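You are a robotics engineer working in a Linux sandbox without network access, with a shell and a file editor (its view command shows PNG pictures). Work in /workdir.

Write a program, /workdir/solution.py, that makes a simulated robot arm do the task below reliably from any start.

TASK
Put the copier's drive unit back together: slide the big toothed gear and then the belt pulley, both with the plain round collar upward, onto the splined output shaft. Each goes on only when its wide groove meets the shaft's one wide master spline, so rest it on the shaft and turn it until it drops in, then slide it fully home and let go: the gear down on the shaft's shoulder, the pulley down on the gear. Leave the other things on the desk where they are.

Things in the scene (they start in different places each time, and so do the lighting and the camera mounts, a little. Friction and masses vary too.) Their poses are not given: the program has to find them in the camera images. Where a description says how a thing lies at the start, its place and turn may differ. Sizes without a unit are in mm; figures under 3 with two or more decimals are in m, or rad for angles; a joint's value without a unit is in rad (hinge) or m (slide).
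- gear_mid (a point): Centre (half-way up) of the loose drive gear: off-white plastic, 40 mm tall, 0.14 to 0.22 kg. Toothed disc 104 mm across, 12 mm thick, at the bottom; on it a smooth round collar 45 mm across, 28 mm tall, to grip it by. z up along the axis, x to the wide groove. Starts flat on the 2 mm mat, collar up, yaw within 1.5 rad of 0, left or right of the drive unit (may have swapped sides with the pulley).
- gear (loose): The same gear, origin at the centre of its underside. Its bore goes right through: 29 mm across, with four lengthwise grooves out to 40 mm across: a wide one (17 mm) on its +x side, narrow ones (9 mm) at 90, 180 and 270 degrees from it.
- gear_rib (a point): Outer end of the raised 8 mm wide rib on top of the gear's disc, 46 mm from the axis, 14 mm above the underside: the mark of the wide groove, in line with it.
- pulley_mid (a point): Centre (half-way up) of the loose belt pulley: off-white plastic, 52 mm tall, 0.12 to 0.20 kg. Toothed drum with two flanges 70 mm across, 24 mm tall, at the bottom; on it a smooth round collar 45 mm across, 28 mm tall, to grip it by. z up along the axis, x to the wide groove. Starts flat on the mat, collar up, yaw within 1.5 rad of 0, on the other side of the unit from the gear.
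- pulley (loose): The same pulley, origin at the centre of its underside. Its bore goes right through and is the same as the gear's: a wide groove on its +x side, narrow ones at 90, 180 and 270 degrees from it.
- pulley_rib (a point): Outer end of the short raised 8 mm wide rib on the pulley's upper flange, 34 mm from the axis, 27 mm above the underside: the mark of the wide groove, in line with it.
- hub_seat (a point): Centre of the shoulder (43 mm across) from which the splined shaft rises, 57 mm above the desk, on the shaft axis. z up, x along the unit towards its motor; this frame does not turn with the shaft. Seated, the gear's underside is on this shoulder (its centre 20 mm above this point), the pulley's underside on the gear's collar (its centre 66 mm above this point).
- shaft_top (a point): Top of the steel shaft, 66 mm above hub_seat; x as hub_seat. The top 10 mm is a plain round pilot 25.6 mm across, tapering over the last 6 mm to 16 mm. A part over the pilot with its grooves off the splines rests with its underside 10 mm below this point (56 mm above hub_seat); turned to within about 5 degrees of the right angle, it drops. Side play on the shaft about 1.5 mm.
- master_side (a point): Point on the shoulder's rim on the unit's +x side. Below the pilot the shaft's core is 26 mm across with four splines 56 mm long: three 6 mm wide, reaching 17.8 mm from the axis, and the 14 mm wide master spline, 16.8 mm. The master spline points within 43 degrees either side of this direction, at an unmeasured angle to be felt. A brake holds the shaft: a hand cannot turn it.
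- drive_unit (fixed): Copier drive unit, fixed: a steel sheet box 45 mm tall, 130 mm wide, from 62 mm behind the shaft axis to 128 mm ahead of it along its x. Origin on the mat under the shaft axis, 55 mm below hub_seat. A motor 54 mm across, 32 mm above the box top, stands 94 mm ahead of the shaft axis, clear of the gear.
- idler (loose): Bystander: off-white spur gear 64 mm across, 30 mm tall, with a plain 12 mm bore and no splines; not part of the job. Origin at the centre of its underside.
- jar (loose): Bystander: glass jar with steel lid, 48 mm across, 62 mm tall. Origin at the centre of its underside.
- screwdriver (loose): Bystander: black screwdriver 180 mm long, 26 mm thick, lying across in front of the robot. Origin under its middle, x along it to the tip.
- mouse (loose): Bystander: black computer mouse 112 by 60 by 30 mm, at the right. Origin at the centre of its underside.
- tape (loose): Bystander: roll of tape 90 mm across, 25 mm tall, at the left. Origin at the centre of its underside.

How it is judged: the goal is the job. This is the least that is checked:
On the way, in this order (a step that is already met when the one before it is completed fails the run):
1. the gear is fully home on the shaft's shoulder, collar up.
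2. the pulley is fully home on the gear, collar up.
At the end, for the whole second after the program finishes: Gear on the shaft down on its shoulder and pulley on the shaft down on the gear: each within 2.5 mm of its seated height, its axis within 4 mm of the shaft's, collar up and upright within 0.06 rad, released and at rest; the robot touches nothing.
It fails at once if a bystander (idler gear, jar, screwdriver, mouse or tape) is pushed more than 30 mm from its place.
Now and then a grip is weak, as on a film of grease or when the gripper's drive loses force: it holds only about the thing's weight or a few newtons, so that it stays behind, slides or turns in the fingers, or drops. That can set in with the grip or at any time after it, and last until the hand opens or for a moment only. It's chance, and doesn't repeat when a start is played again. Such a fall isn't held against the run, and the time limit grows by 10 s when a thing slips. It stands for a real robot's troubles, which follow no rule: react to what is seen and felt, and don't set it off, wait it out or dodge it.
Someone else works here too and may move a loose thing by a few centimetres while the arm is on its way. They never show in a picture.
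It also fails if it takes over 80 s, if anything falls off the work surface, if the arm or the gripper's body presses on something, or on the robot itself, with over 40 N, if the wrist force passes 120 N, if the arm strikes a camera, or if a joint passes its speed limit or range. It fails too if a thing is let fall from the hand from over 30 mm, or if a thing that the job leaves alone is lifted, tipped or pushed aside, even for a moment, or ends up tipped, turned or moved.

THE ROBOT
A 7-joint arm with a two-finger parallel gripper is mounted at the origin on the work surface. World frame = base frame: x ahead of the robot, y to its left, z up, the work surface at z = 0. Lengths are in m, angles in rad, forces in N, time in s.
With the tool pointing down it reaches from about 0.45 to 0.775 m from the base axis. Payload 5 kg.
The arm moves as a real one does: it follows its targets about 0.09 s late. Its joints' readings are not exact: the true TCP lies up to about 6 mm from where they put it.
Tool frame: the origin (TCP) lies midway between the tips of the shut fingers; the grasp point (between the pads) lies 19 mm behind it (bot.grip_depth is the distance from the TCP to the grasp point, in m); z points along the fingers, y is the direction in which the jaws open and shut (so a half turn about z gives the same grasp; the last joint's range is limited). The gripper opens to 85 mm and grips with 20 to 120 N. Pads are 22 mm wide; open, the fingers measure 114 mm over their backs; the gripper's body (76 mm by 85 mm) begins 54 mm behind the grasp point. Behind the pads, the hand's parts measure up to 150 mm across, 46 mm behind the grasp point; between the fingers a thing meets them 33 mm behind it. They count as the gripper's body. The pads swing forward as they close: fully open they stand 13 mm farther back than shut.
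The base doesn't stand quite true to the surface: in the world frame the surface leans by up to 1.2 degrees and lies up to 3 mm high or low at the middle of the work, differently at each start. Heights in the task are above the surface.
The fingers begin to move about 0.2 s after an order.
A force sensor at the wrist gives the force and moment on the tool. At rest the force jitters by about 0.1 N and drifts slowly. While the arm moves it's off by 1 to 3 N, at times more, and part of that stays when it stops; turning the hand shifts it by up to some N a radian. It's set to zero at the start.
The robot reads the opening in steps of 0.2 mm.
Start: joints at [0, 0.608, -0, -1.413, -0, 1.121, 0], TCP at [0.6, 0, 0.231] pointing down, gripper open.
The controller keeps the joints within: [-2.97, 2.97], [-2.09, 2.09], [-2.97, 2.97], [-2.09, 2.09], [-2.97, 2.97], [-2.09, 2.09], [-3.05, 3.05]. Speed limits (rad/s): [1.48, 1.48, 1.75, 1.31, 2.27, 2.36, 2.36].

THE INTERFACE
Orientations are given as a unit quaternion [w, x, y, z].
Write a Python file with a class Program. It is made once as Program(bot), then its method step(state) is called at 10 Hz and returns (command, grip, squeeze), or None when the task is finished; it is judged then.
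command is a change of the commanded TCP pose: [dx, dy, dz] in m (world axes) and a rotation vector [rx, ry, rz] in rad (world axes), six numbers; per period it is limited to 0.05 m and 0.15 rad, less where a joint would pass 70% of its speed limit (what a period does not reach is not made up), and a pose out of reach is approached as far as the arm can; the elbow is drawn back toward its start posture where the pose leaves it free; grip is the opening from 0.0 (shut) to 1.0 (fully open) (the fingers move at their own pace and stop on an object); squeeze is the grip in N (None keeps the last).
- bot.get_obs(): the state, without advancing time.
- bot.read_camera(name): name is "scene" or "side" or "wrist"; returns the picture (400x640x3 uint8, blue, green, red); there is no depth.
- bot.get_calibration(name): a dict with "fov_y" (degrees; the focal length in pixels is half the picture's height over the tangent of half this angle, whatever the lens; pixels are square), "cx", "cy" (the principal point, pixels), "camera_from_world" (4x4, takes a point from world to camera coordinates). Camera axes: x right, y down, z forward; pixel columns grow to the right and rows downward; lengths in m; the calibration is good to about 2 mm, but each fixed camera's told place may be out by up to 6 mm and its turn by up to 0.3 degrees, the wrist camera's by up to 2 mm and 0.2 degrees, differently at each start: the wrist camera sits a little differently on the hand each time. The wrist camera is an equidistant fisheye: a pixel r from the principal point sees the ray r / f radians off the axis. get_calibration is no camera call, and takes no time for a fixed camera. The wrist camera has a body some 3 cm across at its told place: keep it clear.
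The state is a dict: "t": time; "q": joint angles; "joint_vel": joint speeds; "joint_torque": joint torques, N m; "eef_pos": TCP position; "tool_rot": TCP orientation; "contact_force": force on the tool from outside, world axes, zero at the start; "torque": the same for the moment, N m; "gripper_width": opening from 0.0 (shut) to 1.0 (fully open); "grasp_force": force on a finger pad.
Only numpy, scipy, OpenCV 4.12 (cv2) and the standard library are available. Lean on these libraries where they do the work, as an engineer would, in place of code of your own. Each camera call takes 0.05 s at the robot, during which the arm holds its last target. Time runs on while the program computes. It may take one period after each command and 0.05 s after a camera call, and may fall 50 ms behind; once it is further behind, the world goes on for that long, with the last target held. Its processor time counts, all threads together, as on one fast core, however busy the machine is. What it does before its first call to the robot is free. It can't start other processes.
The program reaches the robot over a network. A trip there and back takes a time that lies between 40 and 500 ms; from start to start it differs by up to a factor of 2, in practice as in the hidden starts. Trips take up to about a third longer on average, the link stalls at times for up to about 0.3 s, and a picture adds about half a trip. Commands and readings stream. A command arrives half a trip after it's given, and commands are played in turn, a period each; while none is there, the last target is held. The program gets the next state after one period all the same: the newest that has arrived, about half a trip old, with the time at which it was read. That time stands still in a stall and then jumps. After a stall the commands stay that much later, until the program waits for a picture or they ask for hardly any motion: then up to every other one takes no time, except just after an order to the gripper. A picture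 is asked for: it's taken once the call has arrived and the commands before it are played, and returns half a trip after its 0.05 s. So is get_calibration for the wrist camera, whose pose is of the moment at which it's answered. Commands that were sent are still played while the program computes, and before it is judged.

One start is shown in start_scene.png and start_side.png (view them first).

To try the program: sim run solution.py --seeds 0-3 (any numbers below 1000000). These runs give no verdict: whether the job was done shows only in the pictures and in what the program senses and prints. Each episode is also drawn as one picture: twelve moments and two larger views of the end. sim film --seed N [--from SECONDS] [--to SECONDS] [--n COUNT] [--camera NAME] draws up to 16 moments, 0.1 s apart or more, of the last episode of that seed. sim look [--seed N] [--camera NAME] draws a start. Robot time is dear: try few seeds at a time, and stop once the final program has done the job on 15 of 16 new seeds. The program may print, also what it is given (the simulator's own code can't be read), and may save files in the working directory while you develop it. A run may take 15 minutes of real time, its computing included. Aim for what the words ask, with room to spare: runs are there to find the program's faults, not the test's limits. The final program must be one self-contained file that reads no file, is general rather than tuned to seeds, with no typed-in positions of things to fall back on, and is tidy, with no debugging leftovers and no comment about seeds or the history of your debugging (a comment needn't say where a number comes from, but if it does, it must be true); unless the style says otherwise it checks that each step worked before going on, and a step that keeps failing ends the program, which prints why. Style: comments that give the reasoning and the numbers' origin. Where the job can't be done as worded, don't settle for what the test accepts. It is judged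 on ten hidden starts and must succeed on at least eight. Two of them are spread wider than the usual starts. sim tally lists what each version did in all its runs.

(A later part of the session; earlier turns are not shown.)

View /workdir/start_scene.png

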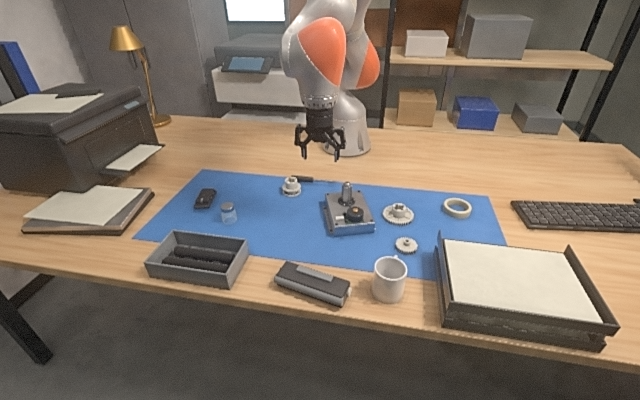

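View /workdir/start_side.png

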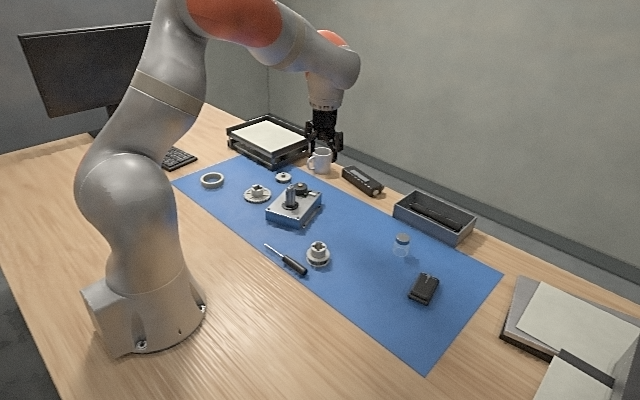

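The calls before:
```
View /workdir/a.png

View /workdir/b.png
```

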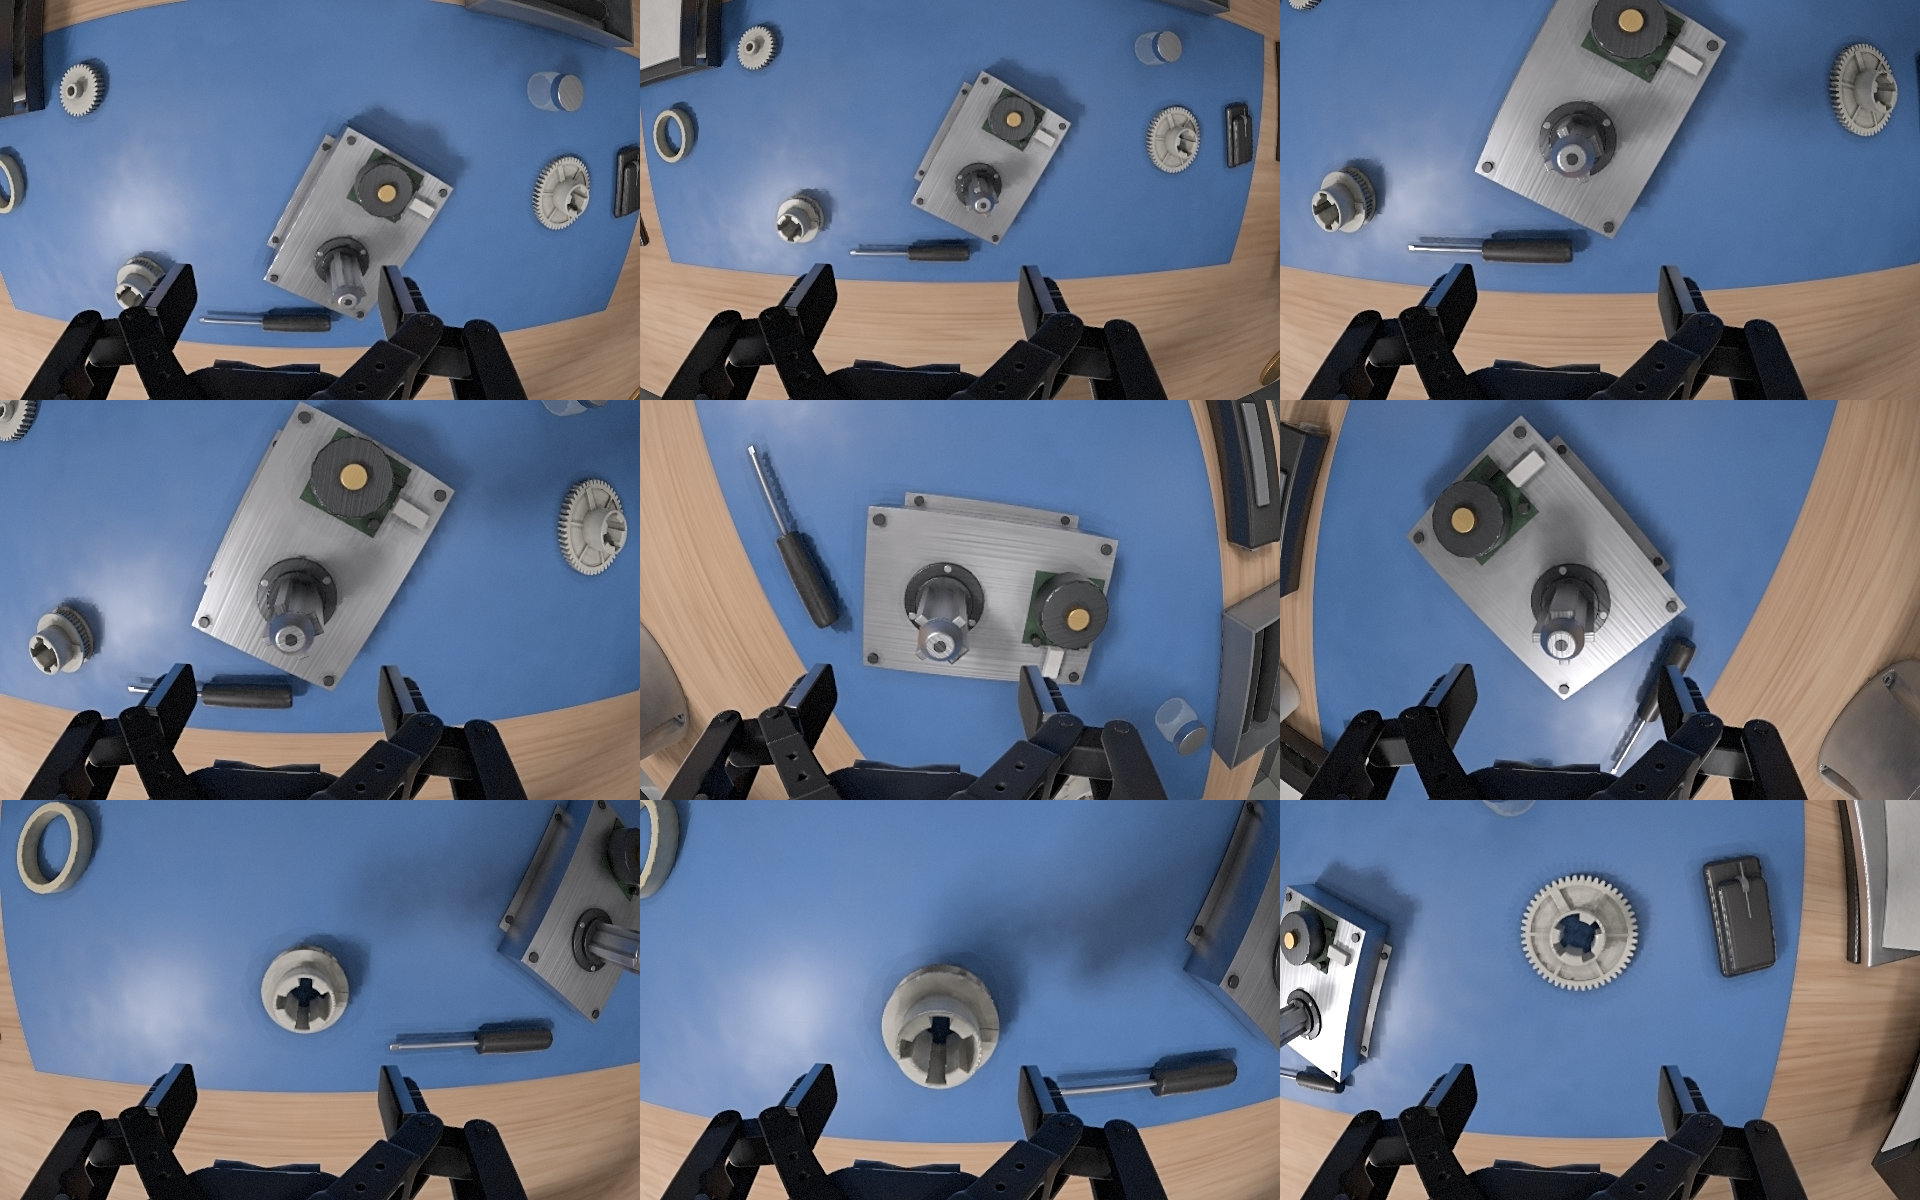

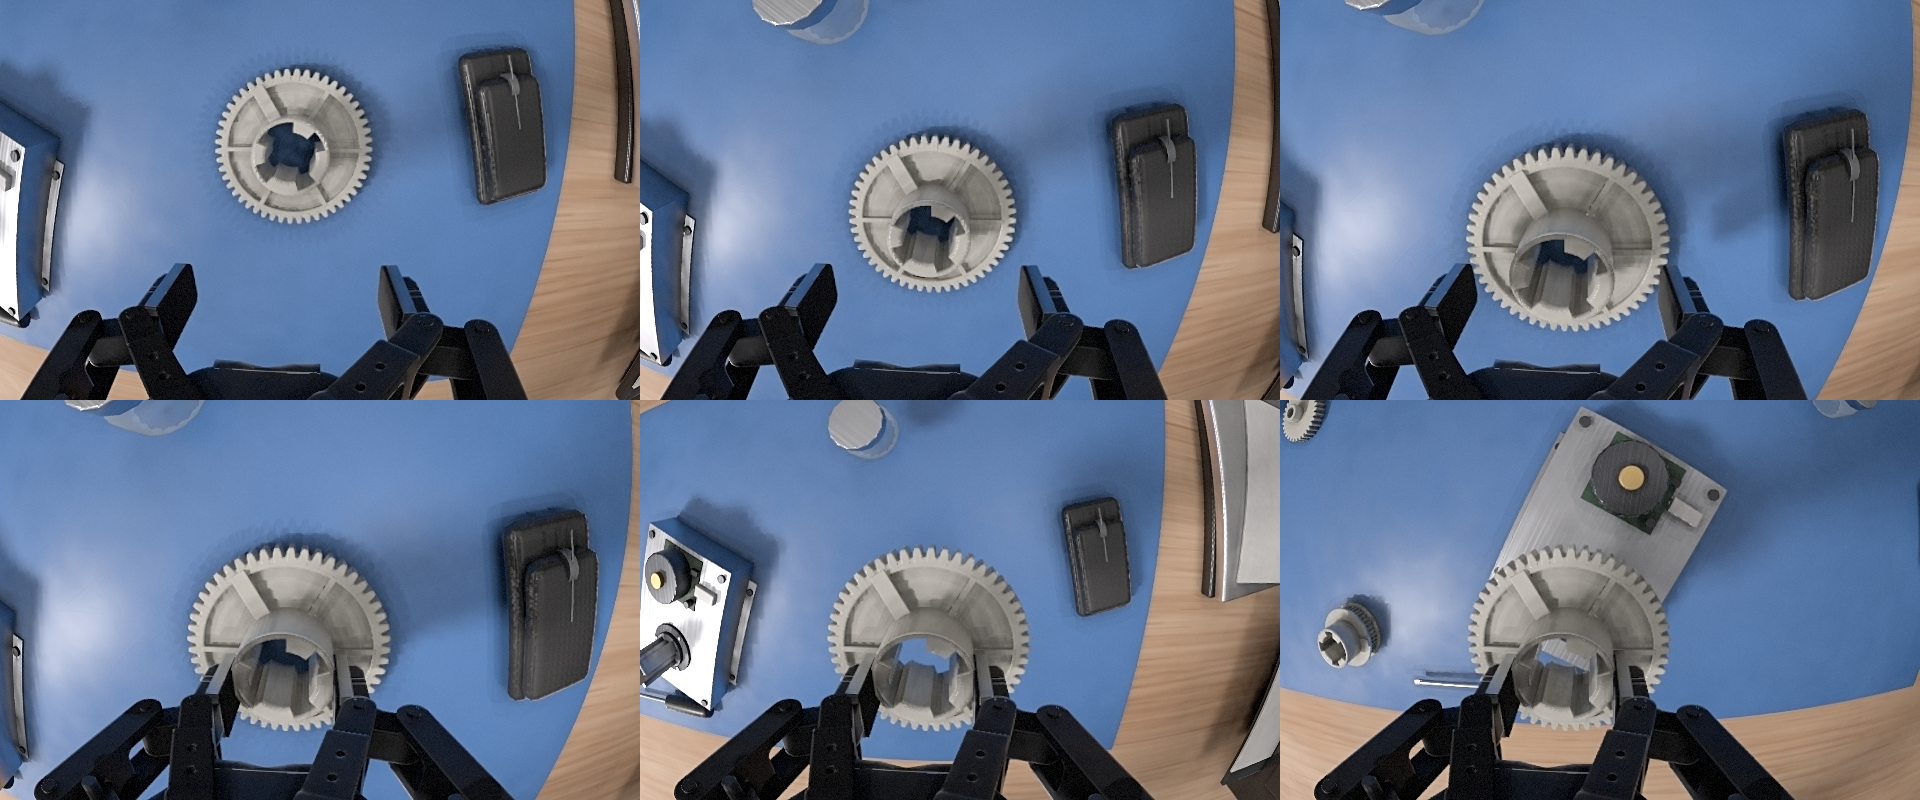

